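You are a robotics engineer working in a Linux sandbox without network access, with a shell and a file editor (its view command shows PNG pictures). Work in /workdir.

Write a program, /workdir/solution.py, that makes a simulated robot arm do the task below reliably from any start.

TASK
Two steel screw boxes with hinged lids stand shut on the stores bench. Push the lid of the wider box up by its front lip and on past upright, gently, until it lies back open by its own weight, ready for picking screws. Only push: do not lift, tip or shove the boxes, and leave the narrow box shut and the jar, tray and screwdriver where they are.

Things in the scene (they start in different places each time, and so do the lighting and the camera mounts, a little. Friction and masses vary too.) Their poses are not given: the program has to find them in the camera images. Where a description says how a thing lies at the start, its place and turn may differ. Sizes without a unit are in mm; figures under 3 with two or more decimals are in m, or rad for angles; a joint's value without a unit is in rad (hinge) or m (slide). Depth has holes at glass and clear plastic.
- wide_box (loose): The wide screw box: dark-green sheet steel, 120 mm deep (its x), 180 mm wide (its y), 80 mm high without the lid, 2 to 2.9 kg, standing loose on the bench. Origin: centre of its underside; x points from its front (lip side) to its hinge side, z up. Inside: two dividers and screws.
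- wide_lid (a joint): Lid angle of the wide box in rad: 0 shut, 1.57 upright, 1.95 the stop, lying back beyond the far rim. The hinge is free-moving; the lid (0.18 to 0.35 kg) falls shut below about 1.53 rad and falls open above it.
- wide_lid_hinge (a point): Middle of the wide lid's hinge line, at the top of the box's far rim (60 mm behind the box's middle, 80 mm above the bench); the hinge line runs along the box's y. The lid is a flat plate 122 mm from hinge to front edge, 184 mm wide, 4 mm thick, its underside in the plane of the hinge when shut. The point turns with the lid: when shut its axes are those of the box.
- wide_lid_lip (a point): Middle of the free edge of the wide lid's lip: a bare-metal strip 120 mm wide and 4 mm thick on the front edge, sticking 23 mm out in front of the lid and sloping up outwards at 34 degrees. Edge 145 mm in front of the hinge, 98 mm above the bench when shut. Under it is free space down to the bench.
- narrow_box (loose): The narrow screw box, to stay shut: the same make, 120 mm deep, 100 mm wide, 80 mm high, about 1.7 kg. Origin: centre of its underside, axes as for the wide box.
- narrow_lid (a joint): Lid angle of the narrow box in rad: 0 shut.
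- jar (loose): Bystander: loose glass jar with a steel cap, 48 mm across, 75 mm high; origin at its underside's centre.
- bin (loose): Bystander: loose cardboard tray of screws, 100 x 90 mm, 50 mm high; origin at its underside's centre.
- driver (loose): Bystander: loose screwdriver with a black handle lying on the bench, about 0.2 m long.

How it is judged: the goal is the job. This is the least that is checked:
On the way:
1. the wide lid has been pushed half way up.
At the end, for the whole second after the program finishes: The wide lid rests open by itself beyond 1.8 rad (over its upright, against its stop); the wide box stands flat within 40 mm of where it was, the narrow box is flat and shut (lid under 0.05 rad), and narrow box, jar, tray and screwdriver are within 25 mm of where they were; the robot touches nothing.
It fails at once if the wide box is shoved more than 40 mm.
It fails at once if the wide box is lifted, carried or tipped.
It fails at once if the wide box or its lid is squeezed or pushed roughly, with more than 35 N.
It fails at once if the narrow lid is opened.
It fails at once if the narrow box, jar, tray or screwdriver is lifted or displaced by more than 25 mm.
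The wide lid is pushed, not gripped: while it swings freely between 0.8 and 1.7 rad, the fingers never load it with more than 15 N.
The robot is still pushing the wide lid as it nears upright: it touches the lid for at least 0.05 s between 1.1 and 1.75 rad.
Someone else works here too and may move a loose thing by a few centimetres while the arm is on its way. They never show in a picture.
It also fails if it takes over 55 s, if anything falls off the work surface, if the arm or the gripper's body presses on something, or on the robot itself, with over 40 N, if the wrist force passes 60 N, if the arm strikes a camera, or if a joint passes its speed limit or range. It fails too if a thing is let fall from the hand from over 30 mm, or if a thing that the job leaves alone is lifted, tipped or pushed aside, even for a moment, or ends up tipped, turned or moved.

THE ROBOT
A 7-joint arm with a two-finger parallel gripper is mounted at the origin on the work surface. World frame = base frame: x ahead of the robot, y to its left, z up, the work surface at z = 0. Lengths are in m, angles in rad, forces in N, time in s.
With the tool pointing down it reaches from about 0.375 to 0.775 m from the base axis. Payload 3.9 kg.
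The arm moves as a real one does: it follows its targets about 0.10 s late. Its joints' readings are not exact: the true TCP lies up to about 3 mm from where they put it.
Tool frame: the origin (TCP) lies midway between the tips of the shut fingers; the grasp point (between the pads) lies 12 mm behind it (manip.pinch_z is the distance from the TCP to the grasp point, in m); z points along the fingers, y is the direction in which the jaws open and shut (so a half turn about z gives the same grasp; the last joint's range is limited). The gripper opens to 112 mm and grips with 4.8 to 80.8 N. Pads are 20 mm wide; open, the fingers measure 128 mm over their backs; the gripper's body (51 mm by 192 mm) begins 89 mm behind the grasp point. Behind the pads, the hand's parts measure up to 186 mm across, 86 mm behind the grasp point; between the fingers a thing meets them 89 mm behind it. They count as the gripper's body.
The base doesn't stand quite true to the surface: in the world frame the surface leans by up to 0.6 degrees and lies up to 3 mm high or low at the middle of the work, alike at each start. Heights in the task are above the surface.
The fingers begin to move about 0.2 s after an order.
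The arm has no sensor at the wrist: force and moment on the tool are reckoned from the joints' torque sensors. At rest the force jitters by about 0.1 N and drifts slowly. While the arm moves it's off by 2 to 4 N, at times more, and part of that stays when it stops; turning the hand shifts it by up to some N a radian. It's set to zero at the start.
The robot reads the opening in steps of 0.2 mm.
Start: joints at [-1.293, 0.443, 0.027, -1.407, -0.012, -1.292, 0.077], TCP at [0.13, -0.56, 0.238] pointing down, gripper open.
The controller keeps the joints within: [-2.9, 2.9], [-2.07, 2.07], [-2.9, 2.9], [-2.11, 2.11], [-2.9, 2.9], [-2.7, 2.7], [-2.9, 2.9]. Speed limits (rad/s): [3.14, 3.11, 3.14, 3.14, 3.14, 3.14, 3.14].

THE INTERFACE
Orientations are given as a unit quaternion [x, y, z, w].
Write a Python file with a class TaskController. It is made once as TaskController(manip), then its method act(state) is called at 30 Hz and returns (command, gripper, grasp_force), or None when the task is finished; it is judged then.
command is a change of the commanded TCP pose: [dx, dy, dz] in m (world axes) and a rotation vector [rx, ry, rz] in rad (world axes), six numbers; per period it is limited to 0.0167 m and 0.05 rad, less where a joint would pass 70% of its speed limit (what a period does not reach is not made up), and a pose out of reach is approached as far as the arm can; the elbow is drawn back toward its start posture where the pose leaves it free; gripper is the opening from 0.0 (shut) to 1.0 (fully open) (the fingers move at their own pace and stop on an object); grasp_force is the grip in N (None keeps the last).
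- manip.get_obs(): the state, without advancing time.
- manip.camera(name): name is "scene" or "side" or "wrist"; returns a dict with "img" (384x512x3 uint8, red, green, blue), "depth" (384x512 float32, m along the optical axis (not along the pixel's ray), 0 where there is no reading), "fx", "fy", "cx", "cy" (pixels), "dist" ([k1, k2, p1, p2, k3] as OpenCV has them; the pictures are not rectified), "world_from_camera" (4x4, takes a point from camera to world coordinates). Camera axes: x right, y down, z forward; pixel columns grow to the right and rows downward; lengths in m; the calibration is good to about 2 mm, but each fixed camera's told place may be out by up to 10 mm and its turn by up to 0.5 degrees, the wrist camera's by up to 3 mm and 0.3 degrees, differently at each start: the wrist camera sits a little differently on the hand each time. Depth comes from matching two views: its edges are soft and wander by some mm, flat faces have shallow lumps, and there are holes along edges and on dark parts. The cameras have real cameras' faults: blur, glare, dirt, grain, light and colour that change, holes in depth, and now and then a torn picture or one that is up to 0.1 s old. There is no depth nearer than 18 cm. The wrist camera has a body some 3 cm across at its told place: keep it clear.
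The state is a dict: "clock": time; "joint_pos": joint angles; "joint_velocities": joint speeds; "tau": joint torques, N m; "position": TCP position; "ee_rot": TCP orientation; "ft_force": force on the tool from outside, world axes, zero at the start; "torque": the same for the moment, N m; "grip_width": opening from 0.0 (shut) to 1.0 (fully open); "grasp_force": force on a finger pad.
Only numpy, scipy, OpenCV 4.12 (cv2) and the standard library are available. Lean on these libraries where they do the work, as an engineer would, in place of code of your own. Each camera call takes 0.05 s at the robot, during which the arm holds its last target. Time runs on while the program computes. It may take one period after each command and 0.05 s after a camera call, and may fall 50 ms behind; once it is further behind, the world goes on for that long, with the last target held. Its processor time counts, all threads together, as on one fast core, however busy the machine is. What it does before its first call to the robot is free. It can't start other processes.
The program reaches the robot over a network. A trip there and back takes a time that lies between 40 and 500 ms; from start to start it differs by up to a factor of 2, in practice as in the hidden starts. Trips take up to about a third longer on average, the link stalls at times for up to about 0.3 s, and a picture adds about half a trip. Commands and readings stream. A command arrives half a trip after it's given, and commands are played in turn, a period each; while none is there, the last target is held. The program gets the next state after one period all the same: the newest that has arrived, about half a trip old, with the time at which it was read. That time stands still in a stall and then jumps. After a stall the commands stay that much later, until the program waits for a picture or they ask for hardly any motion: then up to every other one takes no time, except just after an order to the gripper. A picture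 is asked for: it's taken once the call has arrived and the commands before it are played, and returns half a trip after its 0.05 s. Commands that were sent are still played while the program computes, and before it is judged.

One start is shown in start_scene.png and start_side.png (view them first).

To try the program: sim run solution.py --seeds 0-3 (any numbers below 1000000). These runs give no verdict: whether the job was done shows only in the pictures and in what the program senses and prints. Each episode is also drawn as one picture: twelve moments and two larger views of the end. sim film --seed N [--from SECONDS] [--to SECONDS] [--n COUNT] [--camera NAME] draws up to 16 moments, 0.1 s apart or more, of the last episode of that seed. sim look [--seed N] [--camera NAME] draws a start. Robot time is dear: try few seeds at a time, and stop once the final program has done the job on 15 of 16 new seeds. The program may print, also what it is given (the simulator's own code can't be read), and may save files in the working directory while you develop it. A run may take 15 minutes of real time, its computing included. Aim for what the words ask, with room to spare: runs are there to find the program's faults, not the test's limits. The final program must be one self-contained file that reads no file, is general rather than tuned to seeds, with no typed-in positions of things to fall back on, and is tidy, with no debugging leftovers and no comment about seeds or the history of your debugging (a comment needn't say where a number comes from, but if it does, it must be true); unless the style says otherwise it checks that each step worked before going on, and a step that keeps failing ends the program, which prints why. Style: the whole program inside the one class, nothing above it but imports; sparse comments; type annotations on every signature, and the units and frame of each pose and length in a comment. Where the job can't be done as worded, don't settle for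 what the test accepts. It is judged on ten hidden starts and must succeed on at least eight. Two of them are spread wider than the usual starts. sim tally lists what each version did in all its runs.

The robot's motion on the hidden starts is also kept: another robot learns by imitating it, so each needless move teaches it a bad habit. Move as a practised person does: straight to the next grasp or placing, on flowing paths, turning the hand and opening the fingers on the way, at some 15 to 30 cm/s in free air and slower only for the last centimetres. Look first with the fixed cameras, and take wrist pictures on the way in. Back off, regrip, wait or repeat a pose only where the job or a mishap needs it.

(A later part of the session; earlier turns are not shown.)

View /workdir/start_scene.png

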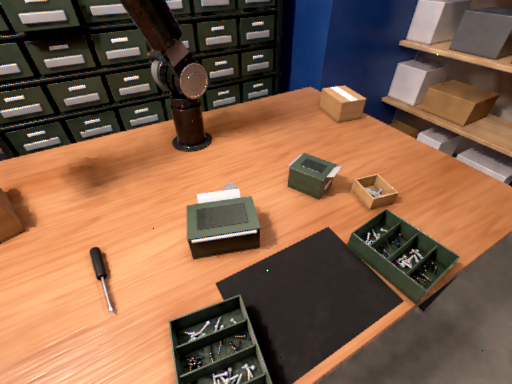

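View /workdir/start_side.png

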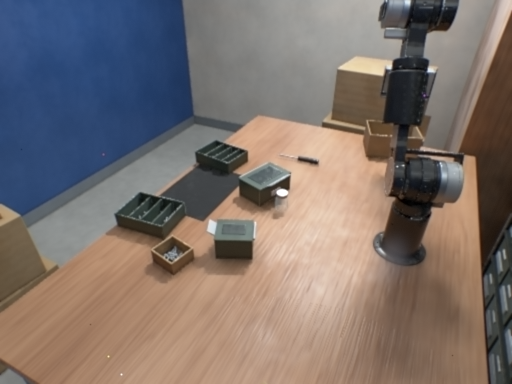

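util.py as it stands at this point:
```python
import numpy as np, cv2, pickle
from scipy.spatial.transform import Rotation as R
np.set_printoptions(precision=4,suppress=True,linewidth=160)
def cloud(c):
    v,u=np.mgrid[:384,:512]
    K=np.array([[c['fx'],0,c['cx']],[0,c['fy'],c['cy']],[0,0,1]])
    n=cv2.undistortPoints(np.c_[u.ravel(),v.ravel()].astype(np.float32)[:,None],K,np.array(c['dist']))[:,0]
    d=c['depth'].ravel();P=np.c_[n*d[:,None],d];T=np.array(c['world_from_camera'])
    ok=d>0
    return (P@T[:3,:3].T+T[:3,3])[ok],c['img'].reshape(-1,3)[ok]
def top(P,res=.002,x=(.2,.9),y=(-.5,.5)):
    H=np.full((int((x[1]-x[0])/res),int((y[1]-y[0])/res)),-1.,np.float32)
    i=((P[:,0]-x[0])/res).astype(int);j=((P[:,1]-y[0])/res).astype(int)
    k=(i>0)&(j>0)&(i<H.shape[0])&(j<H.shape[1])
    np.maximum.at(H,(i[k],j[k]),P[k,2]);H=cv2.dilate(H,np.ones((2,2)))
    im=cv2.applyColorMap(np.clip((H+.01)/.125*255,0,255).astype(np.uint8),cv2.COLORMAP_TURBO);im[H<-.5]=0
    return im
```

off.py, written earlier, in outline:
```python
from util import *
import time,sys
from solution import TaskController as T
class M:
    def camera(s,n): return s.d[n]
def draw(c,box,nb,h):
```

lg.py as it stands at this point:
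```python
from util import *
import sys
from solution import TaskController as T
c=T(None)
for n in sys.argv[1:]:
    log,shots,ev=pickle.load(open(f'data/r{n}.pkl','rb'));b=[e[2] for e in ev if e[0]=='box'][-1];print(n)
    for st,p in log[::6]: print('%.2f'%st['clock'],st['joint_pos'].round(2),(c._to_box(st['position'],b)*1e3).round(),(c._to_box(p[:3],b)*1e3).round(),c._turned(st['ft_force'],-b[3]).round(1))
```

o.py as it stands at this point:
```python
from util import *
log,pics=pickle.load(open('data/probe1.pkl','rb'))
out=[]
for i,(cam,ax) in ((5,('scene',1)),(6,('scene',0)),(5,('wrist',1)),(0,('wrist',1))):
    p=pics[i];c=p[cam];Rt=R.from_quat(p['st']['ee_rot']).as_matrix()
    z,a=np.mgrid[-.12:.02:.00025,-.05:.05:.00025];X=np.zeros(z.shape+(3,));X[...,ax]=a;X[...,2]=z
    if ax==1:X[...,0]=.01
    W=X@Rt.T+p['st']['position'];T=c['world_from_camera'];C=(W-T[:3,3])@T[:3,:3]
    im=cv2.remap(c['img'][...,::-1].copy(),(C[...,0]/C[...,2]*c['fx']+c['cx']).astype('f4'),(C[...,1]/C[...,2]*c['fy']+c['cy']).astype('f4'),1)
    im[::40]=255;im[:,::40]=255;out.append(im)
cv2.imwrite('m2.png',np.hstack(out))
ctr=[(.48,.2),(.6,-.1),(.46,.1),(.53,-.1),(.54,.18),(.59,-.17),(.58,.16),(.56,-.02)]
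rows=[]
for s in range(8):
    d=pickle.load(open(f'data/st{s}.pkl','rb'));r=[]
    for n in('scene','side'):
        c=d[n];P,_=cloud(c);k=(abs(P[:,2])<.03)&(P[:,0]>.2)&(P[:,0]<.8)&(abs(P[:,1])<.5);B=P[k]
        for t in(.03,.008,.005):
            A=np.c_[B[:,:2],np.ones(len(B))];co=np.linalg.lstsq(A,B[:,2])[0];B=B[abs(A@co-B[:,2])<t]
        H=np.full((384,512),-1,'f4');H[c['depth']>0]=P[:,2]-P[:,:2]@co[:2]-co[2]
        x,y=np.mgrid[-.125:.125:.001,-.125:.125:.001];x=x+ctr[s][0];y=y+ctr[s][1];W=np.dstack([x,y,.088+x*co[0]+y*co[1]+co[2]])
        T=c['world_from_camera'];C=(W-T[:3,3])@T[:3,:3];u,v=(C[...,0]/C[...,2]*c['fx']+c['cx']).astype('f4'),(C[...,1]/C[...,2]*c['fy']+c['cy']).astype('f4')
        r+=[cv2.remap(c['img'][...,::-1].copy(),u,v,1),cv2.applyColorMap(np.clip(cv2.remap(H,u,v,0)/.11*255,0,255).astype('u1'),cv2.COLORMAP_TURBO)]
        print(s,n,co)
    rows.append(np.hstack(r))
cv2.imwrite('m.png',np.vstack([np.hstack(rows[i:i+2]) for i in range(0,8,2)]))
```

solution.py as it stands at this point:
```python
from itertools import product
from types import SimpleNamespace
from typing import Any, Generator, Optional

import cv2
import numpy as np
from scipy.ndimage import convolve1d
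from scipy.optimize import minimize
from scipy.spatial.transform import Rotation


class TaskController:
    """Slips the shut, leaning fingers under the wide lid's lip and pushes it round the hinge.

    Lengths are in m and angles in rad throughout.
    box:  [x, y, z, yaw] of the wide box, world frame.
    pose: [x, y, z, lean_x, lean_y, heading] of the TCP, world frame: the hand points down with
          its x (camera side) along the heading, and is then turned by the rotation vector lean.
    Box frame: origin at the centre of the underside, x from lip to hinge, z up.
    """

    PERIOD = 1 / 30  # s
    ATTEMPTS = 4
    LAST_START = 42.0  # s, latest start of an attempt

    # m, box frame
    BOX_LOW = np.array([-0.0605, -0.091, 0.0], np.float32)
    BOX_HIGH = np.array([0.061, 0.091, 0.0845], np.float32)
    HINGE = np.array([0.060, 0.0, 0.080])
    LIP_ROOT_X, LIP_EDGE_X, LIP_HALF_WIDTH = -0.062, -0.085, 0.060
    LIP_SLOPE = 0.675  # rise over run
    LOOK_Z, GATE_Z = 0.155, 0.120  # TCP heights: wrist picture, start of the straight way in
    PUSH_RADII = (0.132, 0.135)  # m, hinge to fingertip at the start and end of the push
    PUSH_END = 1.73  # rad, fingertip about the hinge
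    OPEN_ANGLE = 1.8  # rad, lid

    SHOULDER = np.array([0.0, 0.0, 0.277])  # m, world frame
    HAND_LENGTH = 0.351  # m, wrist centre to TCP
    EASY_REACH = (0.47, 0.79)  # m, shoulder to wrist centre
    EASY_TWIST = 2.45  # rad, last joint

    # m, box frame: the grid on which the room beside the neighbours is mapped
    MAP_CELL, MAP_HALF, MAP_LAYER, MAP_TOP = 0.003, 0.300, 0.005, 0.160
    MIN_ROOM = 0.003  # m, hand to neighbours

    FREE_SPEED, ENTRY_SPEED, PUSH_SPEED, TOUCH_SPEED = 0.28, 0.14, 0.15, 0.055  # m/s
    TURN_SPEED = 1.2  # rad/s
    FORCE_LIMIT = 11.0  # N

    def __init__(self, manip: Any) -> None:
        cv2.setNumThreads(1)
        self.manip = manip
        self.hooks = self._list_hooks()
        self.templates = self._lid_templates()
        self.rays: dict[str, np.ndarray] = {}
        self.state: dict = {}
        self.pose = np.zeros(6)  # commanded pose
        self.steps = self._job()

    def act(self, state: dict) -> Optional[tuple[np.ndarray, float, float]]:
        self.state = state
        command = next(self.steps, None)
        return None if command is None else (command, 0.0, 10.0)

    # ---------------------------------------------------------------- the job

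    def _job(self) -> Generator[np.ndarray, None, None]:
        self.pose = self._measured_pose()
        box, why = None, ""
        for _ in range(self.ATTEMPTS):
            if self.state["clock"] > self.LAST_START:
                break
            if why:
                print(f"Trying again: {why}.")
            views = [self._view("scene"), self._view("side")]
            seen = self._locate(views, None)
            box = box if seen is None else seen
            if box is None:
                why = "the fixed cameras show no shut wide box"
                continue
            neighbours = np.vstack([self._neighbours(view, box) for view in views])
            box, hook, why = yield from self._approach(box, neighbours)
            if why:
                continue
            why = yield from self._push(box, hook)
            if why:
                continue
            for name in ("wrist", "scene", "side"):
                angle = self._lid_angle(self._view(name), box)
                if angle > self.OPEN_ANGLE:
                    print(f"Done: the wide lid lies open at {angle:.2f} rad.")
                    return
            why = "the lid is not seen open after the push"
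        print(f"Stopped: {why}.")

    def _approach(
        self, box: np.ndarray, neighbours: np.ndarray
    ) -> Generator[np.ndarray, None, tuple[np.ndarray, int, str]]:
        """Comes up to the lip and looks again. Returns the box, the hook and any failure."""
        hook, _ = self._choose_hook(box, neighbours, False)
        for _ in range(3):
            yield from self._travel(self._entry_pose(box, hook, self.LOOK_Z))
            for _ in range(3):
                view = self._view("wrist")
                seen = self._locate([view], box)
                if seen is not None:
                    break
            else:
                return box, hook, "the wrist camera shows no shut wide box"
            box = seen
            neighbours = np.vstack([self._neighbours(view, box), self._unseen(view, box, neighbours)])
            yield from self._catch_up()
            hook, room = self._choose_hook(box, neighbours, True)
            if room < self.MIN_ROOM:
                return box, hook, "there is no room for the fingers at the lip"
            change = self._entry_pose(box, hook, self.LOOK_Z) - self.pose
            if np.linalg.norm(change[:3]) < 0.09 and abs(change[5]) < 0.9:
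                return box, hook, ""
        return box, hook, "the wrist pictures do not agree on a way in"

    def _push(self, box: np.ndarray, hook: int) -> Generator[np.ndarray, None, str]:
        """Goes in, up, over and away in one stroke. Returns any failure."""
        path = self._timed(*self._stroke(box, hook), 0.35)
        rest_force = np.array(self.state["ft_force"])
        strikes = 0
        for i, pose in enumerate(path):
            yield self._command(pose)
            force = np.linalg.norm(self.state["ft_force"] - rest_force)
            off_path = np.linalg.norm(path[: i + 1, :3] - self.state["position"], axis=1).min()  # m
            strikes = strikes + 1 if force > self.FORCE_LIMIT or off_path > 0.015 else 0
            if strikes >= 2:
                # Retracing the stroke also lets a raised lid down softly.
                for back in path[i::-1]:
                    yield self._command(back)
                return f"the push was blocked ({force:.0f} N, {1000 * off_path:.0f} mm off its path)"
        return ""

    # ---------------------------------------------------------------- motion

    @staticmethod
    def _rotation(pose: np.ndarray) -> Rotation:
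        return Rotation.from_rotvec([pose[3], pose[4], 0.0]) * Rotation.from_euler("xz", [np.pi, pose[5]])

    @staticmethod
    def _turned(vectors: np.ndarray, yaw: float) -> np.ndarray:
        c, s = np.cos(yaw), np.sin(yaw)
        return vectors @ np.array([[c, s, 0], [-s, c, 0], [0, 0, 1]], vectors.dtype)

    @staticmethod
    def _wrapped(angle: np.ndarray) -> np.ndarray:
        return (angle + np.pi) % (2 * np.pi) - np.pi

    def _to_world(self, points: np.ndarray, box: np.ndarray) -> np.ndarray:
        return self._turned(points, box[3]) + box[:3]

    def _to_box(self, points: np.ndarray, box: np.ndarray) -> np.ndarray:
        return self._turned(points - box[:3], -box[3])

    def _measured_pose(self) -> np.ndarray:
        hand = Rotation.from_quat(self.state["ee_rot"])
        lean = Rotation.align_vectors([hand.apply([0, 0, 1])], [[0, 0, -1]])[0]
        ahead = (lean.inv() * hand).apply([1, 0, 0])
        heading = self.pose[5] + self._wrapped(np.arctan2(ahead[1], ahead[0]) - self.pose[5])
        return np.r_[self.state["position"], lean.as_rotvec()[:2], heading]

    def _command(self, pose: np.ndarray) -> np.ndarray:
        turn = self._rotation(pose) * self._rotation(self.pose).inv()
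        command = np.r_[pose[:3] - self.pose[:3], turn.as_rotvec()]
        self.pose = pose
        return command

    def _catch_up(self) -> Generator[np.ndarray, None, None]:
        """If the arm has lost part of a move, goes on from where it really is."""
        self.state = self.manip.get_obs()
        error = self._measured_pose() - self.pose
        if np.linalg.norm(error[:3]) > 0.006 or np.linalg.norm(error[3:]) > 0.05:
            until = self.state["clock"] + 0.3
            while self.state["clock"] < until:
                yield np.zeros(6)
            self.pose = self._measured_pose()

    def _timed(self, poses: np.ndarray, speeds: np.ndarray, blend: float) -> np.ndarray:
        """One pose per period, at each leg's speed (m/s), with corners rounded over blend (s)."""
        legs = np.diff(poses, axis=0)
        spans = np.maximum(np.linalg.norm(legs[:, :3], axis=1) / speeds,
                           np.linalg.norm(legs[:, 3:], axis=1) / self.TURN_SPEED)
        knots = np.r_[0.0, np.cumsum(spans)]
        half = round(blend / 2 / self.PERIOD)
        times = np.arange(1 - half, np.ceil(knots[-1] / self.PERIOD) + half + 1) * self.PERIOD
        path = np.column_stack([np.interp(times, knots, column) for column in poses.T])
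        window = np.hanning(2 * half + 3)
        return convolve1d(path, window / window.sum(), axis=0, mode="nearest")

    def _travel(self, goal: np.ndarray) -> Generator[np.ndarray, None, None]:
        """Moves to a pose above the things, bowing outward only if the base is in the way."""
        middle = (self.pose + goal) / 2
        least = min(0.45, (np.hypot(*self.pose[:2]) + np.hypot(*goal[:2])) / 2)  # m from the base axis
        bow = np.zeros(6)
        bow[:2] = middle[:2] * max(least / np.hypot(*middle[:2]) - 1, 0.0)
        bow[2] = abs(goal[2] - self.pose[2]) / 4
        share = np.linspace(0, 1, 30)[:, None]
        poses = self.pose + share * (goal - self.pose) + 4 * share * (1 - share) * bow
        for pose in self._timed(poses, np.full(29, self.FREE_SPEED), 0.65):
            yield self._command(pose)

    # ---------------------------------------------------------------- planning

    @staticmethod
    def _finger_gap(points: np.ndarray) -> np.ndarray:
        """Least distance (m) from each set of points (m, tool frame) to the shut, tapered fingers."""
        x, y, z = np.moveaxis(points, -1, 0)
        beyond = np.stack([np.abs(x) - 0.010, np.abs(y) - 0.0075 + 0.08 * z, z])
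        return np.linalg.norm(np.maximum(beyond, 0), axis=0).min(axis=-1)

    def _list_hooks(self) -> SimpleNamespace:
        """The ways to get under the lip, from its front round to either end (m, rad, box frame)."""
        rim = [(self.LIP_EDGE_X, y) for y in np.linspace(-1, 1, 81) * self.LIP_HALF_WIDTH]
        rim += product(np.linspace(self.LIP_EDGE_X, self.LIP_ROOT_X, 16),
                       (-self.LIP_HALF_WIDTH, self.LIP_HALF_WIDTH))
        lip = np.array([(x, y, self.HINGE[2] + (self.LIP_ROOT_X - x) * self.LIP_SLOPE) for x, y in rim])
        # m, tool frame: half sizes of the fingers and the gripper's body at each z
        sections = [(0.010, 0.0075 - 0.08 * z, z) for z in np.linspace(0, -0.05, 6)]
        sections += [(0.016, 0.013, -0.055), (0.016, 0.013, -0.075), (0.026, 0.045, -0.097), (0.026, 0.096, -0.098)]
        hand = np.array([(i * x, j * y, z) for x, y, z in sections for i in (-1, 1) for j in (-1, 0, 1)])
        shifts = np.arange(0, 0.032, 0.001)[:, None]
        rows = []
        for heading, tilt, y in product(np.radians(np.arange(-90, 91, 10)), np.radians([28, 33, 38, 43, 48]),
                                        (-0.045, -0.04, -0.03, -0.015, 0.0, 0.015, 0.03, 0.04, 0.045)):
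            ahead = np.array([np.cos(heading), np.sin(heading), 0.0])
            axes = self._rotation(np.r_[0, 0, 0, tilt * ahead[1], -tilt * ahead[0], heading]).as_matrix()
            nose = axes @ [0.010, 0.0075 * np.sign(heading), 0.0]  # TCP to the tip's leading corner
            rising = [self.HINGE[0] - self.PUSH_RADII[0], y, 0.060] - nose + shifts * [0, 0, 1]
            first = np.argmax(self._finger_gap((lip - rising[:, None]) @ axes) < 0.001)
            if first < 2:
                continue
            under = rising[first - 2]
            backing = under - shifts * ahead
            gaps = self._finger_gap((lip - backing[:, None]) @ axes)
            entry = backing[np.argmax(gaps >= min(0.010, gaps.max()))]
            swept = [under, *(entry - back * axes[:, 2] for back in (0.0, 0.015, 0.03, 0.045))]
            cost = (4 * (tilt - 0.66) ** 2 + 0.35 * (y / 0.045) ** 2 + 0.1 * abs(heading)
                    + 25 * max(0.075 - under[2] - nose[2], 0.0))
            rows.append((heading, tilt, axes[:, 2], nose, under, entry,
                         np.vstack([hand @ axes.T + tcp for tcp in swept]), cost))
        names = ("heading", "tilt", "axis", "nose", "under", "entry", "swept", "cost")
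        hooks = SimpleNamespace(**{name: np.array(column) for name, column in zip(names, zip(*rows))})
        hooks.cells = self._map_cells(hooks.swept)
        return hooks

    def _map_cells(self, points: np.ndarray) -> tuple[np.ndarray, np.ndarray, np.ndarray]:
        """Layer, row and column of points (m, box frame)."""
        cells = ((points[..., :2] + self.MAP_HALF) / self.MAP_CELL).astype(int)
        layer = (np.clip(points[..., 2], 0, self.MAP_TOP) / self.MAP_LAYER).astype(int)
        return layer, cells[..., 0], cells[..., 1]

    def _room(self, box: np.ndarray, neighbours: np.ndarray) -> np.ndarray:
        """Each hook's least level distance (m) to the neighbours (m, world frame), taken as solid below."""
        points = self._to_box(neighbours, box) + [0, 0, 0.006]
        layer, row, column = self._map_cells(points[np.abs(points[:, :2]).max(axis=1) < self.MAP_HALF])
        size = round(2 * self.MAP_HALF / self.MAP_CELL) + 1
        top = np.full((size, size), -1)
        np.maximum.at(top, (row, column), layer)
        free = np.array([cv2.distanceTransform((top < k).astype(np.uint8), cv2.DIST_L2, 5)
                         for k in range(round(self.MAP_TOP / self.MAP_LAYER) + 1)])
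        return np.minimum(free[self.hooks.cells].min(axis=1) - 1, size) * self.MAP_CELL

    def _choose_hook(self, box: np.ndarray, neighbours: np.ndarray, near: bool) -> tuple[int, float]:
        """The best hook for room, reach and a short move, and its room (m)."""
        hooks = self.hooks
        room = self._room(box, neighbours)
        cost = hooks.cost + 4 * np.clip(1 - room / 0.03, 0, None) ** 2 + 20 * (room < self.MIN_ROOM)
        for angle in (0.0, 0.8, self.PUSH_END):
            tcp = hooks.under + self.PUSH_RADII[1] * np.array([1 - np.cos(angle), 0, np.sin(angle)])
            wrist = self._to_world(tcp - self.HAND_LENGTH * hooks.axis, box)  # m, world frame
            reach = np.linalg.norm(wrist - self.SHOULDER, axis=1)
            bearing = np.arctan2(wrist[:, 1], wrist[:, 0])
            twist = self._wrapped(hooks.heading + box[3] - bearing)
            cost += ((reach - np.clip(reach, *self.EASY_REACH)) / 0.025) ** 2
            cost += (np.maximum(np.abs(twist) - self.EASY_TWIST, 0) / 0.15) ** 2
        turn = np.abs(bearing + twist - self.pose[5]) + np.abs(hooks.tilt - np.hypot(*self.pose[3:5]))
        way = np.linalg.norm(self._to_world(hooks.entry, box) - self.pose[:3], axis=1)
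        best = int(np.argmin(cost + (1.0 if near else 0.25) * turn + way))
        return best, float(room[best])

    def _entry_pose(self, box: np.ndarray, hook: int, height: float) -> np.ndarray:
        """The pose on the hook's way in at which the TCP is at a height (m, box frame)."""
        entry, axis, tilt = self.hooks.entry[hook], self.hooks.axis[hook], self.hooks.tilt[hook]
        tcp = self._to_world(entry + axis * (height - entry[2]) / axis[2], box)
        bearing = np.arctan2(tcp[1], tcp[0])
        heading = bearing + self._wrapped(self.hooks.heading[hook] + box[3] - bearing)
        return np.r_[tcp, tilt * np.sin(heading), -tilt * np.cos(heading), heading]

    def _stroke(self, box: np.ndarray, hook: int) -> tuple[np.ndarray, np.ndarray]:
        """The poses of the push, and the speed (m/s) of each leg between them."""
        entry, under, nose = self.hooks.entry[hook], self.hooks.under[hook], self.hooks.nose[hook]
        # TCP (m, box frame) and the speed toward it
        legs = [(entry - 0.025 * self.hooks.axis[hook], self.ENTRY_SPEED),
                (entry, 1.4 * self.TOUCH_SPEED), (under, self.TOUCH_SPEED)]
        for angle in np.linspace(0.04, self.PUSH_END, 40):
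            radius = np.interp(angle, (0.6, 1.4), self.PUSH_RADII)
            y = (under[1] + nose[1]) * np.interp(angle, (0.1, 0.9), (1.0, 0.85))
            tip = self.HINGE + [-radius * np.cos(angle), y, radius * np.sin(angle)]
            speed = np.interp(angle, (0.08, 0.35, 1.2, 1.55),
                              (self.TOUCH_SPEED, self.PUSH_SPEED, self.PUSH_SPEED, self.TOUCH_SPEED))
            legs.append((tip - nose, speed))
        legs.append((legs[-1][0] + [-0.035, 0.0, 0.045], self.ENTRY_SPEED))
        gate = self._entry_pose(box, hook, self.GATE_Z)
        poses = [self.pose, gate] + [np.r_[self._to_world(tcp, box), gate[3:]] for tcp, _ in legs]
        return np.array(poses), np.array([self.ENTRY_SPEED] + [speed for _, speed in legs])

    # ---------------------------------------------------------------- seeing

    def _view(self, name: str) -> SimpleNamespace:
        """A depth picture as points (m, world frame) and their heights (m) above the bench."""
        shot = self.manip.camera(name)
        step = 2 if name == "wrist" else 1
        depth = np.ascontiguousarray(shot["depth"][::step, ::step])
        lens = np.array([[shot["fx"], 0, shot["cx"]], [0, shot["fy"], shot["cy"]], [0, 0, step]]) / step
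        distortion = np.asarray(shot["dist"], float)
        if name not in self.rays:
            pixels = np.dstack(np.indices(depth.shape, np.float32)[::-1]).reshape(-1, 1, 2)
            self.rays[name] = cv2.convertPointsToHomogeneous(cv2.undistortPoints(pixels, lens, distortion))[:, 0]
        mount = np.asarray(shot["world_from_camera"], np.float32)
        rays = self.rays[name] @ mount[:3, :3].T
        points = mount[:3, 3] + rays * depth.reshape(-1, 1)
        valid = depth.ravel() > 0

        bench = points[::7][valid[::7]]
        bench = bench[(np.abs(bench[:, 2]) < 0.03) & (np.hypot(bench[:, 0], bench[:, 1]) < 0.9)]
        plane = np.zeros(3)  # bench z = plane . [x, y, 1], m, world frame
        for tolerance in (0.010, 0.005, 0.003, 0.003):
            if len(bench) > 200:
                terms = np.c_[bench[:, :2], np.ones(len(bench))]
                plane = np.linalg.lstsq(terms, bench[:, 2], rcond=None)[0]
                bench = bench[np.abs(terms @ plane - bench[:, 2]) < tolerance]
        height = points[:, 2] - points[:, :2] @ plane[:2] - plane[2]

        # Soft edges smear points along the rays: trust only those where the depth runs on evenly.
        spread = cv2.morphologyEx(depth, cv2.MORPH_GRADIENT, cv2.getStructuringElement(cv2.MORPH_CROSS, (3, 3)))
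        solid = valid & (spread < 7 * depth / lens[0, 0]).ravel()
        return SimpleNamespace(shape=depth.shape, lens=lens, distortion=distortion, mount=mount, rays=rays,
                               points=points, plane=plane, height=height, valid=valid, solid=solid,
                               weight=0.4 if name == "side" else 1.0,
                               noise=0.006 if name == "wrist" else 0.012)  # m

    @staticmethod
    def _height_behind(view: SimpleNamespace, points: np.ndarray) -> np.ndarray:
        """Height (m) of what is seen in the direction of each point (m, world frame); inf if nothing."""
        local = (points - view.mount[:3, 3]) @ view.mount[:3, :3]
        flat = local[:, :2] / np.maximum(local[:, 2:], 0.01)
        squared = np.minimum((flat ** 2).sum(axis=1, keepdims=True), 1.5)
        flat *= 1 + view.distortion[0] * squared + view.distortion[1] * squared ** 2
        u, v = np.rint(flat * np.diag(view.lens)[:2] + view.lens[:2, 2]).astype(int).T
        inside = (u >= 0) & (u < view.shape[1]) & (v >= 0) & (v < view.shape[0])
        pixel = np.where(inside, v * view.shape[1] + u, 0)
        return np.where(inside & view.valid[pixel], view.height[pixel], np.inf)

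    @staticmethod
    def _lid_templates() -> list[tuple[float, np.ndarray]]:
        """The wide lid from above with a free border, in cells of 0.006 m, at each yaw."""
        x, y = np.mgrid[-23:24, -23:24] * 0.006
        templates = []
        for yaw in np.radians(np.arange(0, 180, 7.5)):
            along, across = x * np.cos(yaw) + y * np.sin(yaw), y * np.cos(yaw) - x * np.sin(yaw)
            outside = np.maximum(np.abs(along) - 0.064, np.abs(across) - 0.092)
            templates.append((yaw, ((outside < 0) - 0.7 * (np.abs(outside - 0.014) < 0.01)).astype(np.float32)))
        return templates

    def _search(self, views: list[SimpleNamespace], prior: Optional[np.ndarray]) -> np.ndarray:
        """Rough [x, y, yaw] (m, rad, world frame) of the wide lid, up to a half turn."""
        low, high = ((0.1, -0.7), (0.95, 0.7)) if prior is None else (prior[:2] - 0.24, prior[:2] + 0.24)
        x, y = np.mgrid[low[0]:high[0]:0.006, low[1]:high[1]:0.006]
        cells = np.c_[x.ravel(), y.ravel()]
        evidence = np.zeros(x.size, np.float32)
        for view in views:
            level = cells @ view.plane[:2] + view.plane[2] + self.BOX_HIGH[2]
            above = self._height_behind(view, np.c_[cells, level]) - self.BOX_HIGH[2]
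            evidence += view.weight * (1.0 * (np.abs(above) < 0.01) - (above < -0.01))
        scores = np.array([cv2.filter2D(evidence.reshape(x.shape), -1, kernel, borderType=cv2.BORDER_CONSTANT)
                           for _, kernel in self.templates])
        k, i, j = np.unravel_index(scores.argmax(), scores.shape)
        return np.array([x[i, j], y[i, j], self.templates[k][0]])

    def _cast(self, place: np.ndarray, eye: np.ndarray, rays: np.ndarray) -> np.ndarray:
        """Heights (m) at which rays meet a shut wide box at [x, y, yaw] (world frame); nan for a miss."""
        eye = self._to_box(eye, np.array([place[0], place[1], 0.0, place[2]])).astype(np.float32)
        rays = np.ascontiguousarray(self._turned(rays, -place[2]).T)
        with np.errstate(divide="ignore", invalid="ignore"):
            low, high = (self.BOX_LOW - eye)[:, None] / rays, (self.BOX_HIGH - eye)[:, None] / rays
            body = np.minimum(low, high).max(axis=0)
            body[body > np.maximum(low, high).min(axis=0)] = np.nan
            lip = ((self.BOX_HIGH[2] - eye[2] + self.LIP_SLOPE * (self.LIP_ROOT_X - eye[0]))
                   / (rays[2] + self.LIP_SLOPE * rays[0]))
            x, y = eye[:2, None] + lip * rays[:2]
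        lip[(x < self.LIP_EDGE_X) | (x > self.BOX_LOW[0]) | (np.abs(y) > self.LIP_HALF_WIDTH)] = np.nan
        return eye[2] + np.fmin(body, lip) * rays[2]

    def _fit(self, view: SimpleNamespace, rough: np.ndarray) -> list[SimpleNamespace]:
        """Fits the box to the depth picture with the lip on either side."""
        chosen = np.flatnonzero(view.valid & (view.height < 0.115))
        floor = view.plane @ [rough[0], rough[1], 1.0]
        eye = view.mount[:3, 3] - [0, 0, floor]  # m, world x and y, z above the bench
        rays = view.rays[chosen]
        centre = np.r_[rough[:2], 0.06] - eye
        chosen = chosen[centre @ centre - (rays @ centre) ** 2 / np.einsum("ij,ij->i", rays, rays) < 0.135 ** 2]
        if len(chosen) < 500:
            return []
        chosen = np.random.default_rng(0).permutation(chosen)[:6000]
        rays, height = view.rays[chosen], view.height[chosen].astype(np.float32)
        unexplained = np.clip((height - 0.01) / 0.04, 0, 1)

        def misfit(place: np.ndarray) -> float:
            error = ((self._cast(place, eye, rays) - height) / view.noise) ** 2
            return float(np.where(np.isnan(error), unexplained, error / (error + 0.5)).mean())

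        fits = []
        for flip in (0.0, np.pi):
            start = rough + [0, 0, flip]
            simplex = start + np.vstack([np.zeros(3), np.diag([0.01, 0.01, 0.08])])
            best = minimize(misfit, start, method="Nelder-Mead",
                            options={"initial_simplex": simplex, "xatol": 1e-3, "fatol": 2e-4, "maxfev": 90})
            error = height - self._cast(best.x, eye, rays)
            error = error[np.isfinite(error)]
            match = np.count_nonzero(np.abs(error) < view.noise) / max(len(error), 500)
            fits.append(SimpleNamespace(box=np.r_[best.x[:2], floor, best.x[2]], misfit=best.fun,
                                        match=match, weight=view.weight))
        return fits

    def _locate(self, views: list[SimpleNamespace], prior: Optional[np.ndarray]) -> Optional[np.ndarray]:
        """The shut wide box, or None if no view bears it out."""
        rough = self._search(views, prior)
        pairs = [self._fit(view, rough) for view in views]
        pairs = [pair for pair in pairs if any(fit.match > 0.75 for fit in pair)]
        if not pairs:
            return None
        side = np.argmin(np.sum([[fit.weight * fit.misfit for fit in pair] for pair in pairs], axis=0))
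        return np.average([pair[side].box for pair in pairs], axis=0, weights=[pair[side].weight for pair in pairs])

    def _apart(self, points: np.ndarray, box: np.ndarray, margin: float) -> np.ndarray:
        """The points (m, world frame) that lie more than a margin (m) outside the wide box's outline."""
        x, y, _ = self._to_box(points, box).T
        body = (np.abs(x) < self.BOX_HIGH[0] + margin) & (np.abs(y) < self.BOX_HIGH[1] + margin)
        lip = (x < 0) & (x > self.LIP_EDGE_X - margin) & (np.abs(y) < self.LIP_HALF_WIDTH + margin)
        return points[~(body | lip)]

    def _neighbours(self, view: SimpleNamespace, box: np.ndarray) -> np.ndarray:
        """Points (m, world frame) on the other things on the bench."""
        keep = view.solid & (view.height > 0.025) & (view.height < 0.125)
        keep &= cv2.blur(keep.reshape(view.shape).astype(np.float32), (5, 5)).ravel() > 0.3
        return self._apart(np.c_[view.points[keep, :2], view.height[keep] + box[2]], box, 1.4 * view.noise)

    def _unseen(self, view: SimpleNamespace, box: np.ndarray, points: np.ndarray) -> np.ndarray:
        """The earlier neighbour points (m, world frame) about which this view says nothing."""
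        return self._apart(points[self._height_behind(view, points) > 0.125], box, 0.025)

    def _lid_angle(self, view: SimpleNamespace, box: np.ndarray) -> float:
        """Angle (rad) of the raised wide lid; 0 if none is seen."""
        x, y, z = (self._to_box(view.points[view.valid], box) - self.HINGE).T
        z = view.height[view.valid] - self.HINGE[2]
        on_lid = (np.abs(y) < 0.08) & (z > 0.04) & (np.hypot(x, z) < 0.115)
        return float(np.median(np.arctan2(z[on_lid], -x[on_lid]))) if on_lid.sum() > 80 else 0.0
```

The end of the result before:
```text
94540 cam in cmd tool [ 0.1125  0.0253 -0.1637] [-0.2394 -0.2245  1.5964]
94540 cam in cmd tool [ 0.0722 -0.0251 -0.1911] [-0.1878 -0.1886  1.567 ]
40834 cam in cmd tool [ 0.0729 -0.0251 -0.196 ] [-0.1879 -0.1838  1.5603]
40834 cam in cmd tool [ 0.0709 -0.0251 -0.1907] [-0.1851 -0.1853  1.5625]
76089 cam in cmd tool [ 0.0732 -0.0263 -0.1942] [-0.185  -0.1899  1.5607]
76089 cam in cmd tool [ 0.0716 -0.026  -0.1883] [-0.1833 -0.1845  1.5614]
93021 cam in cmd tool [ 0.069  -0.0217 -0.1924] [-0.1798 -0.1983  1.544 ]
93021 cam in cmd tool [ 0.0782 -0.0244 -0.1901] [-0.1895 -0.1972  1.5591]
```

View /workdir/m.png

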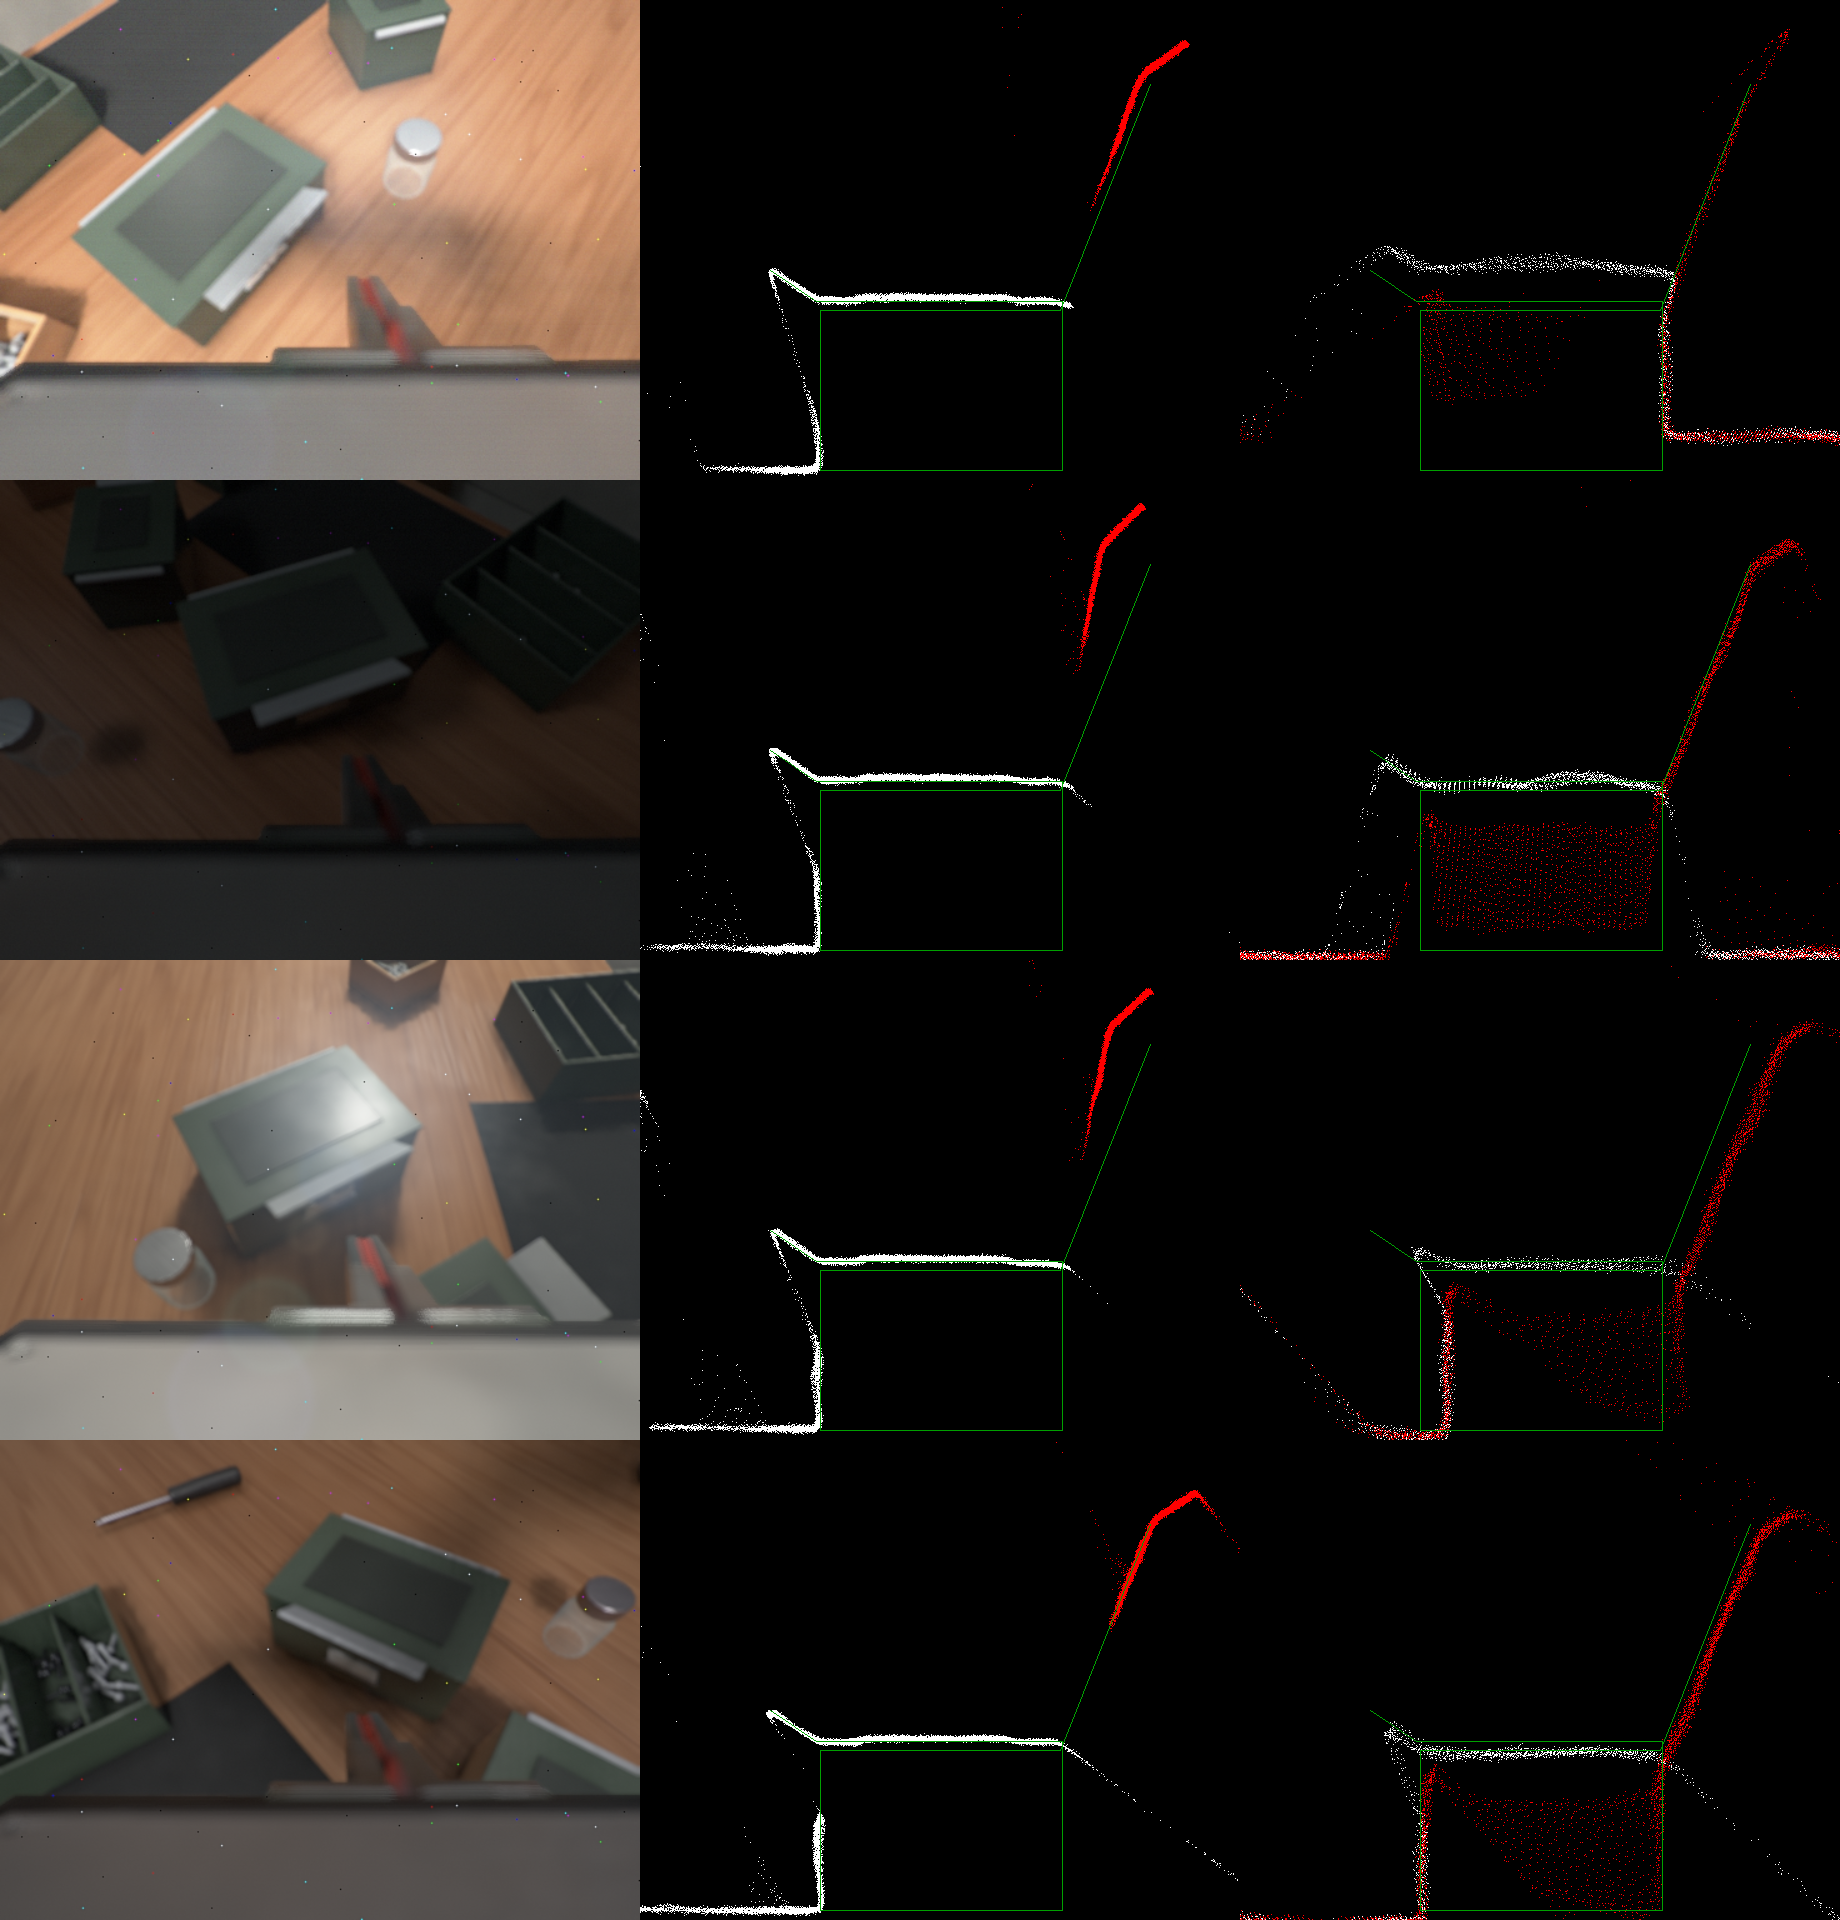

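```bash
cd /workdir; python3 - <<'E'
s=open('solution.py').read()
def rep(a,b):
    global s
    assert s.count(a)==1,a
    s=s.replace(a,b)
a=s.index("    def _timed(");b=s.index("    # ---------------------------------------------------------------- planning")
s=s[:a]+'''    def _spans(self, poses: np.ndarray, speeds: np.ndarray) -> np.ndarray:
        """Time (s) for each leg between poses at its speed (m/s)."""
        legs = np.diff(poses, axis=-2)
        return np.maximum(np.linalg.norm(legs[..., :3], axis=-1) / speeds,
                          np.linalg.norm(legs[..., 3:], axis=-1) / self.TURN_SPEED)

    def _timed(self, poses: np.ndarray, speeds: np.ndarray, blend: float) -> np.ndarray:
        """One pose per period, at each leg's speed (m/s), with corners rounded over blend (s)."""
        knots = np.r_[0.0, np.cumsum(self._spans(poses, speeds))]
        half = round(blend / 2 / self.PERIOD)
        times = np.arange(1 - half, np.ceil(knots[-1] / self.PERIOD) + half + 1) * self.PERIOD
        path = np.column_stack([np.interp(times, knots, column) for column in poses.T])
        window = np.hanning(2 * half + 3)
        return convolve1d(path, window / window.sum(), axis=0, mode="nearest")

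    def _travel(self, goal: np.ndarray) -> Generator[np.ndarray, None, None]:
        """Takes the quickest curve to a pose above the things that does not fold the elbow too far."""
        share = np.linspace(0, 1, 30)[:, None]
        speeds = np.full(len(share) - 1, self.FREE_SPEED)
        outward = (self.pose + goal)[:2] / np.linalg.norm((self.pose + goal)[:2])
        rise = abs(goal[2] - self.pose[2]) / 4  # m
        curves = np.array([self.pose + share ** [1, 1, 1, late, late, 1] * (goal - self.pose)
                           + 4 * share * (1 - share) * np.r_[bow * outward, rise, 0, 0, 0]
                           for late, bow in product((1, 2, 3), np.arange(0, 0.3, 0.015))])
        leans = Rotation.from_rotvec(curves.reshape(-1, 6)[:, 3:] * [1, 1, 0])
        wrists = curves[..., :3] + leans.apply([0, 0, self.HAND_LENGTH]).reshape(len(curves), -1, 3)  # m, world frame
        reach = np.linalg.norm(wrists - self.SHOULDER, axis=-1)
        cramp = np.maximum(min(self.EASY_REACH[0] + 0.02, *reach[0, [0, -1]]) - reach.min(axis=1), 0)
        best = np.argmin(self._spans(curves, speeds).sum(axis=1) + (cramp / 0.025) ** 2)
        for pose in self._timed(curves[best], speeds, 0.65):
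            yield self._command(pose)

'''+s[b:]
rep('''        for angle in (0.0, 0.8, self.PUSH_END):
            tcp = hooks.under + self.PUSH_RADII[1] * np.array([1 - np.cos(angle), 0, np.sin(angle)])
''','''        stations = [hooks.entry + hooks.axis * (self.LOOK_Z - hooks.entry[:, 2:]) / hooks.axis[:, 2:]]
        stations += [hooks.under + self.PUSH_RADII[1] * np.array([1 - np.cos(angle), 0, np.sin(angle)])
                     for angle in (self.PUSH_END, 0.8, 0.0)]
        for tcp in stations:  # m, box frame
''')
rep("PUSH_END = 1.73","PUSH_END = 1.83")
rep("EASY_REACH = (0.47, 0.79)","EASY_REACH = (0.48, 0.80)")
rep("0.28, 0.14, 0.15, 0.055","0.28, 0.14, 0.13, 0.06")
rep("[-0.035, 0.0, 0.045]","[-0.015, 0.0, 0.055]")
rep('for name in ("wrist", "scene", "side"):','for name in ("wrist", "wrist", "scene", "side"):')
rep('''        return float(np.median(np.arctan2(z[on_lid], -x[on_lid]))) if on_lid.sum() > 80 else 0.0
''','''        if on_lid.sum() < 80:
            return 0.0
        run, rise = cv2.fitLine(np.c_[x[on_lid], z[on_lid]], cv2.DIST_L1, 0, 1e-4, 1e-3)[:2, 0]
        return float(np.arctan2(rise, -run) % np.pi)
''')
rep("    OPEN_ANGLE = 1.8  # rad, lid","    OPEN_ANGLES = (1.83, 2.15)  # rad, lid")
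rep("if angle > self.OPEN_ANGLE:","if self.OPEN_ANGLES[0] < angle < self.OPEN_ANGLES[1]:")
open('solution.py','w').write(s)
E
cat > kin.py <<'E'
from util import *
import sys
from solution import TaskController as T
AX=np.array([[0,0,1],[0,1,0],[0,0,1],[0,-1,0],[0,0,1],[0,-1,0],[0,0,1.]])
L=np.array([[0,.0382,.2766],[0,.0382,.2328],[0,-.0344,.2328],[0,-.0344,.1934],[0,-.0232,.1934],[0,-.0232,.1757],[0,0,.1757]])
LIM=np.array([2.9,2.07,2.9,2.11,2.9,2.7,2.9]);Q0=np.array([-1.293,.443,.027,-1.407,-.012,-1.292,.077])
def fk(q):
    r=np.eye(3);p=np.zeros(3);Z=[];P=[]
    for i in range(7):
        Z.append(r@AX[i]);P.append(p);r=r@cv2.Rodrigues(q[i]*AX[i])[0];p=p+r@L[i]
    Z=np.array(Z);return p,r@np.diag([-1,-1,1]),np.vstack([np.cross(Z,p-np.array(P)).T,Z.T]),P
def follow(c,poses,k=.03):
    q=Q0.copy();O=[];E=[];C=[]
    for ps in poses:
        Rt=c._rotation(ps).as_matrix()
        for it in range(3):
            p,r,J,P=fk(q);e=np.r_[ps[:3]-p,cv2.Rodrigues(Rt@r.T)[0][:,0]];Ji=J.T@np.linalg.inv(J@J.T+1e-5*np.eye(6))
            q=np.clip(q+Ji@e+(it==0)*k*(np.eye(7)-Ji@J)@(Q0-q),-LIM,LIM)
        O.append(q);E.append(np.linalg.norm(e[:3]));C.append(np.linalg.norm(np.array(P)-[.995,-.26,.615],axis=1).min())
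    return np.array(O),max(E),min(C)
c=T(None)
def one(i):
    g=np.random.default_rng(i);b=np.array([g.uniform(.42,.66),g.uniform(-.27,.27),0,g.uniform(-np.pi,np.pi)])
    c.pose=np.array([.1304,-.5596,.2378,0,0,-1.342]);h,_=c._choose_hook(b,np.zeros((0,3)),False)
    P=[c.pose for _ in c._travel(c._entry_pose(b,h,c.LOOK_Z))];n=len(P);h2,_=c._choose_hook(b,np.zeros((0,3)),True);P+=list(c._timed(*c._stroke(b,h2),.35))
    Q,e,cam=follow(c,P);H=c.hooks
    return np.r_[b[[0,1,3]],np.degrees([H.heading[h],H.tilt[h]]),(H.under+H.nose)[h,1:],h==h2,n/30,Q[:,3].min(),Q[:,3].max(),Q[:,5].max(),abs(Q[:,6]).max(),abs(np.diff(Q,axis=0)).max()*30/3.14,e,cam]
if __name__=='__main__':
    for n in(94540,76089,93021):
        log=pickle.load(open(f'data/r{n}.pkl','rb'))[0];print(log[-1][0]['joint_pos'].round(2),[follow(c,[l[1] for l in log],k)[0][-1].round(2) for k in(.01,.03)])
    from multiprocessing import Pool
    A=np.array(Pool(4).map(one,range(400)));np.set_printoptions(precision=3)
    print('x y yaw head tilt y z same T q4min q4max q6max q7 speed err cam');print(A.min(0),A.max(0),np.median(A,0),sep='\n')
    bad=(A[:,9]<-2.09)|(A[:,10]>-.45)|(A[:,12]>2.8)|(A[:,13]>.6);print(bad.sum());print(A[bad]);print(np.unique(abs(A[:,3]).round(),return_counts=True))
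E
OMP_NUM_THREADS=1 python3 kin.py
cat > nar.py <<'E'
from off import *
for s in range(12):
    m.d=pickle.load(open(f'data/st{s}.pkl','rb'));V=[c._view('scene'),c._view('side')];b=c._locate(V,None)
    nb=c._neighbours(V[0],b);nb=nb[(abs(nb[:,2]-b[2]-.085)<.005)&(nb[:,0]>.35)&(nb[:,0]<.75)&(abs(nb[:,1])<.4)];ce=np.median(nb,0)
    print(s,[round(max(f.match for y in(0,.5,1,1.5,2,2.5) for f in c._fit(v,np.r_[ce[:2],y])),2) for v in V])
for n in(94540,40834,76089,93021):
    log,shots,ev=pickle.load(open(f'data/r{n}.pkl','rb'));b=[e[2] for e in ev if e[0]=='box'][-1];o=[]
    for nm,t,sh in shots: m.d={nm:sh};o.append((nm,round(c._lid_angle(c._view(nm),b),2)))
    print(o)
E
python3 nar.py| sed 's/np.float64//g'
```

```text
[ 1.21  0.68 -0.62 -1.56 -0.44 -1.04  1.8 ] [array([ 0.59,  0.43,  0.32, -1.75, -0.91, -1.31,  2.15]), array([ 0.47,  0.42,  0.47, -1.78, -0.95, -1.35,  2.19])]
[-0.44  0.26  0.26 -1.84  0.71 -1.29 -2.04] [array([-1.18,  0.23,  1.18, -1.97,  0.6 , -1.16, -1.84]), array([-1.43,  0.32,  1.56, -2.01,  0.48, -1.07, -1.67])]
[ 0.19  0.67 -0.07 -1.34 -0.45 -1.7   2.45] [array([ 0.14,  0.68,  0.03, -1.28, -0.49, -1.77,  2.48]), array([ 0.32,  0.76, -0.31, -1.21, -0.33, -1.71,  2.33])]
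x y yaw head tilt y z same T q4min q4max q6max q7 speed err cam
[  0.421  -0.27   -3.13  -90.     38.     -0.045   0.061   0.      2.167  -2.11   -1.409  -1.29    1.435   0.164   0.      0.288]
[ 0.659  0.269  3.132 90.    48.     0.045  0.076  1.     4.667 -1.474 -0.452 -0.339  2.89   0.578  0.082  0.64 ]
[  0.556   0.02    0.119 -10.     38.      0.      0.074   1.      3.417  -1.987  -1.409  -0.987   2.267   0.362   0.      0.527]
63
[[ 0.613  0.166  0.096 ...  0.397  0.007  0.472]
 [ 0.451 -0.     0.638 ...  0.293  0.     0.516]
 [ 0.499 -0.051  0.47  ...  0.337  0.     0.535]
 ...
 [ 0.422  0.017 -0.499 ...  0.391  0.     0.525]
 [ 0.421  0.236  0.311 ...  0.38   0.082  0.565]
 [ 0.584  0.114  0.412 ...  0.388  0.001  0.495]]
(array([ 0., 10., 20., 30., 40., 50., 60., 70., 80., 90.]), array([27, 53, 93, 60, 46, 28, 12, 30, 29, 22]))
init 0.1603717803955078 509
0 [(0.6), (0.78)]
1 [(0.72), (0.73)]
2 [(0.68), (0.94)]
3 [(0.71), (0.77)]
4 [(0.72), (0.58)]
5 [(0.73), (0.67)]
6 [(0.71), (0.63)]
7 [(0.72), (0.71)]
8 [(0.67), (0.74)]
9 [(0.73), (0.73)]
10 [(0.67), (0.72)]
11 [(0.7), (0.69)]
[('scene', 0.0), ('side', 0.0), ('wrist', 0.0), ('wrist', 1.92), ('scene', 1.93), ('side', 1.93)]
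[('scene', 0.0), ('side', 0.0), ('wrist', 0.0), ('wrist', 1.75), ('scene', 1.97), ('scene', 1.98), ('side', 1.86)]
[('scene', 0.0), ('side', 0.0), ('wrist', 0.0), ('wrist', 1.78), ('scene', 1.94), ('scene', 1.98), ('side', 1.93)]
[('scene', 0.0), ('side', 0.0), ('wrist', 0.0), ('wrist', 1.95), ('scene', 1.96), ('side', 1.89)]
```

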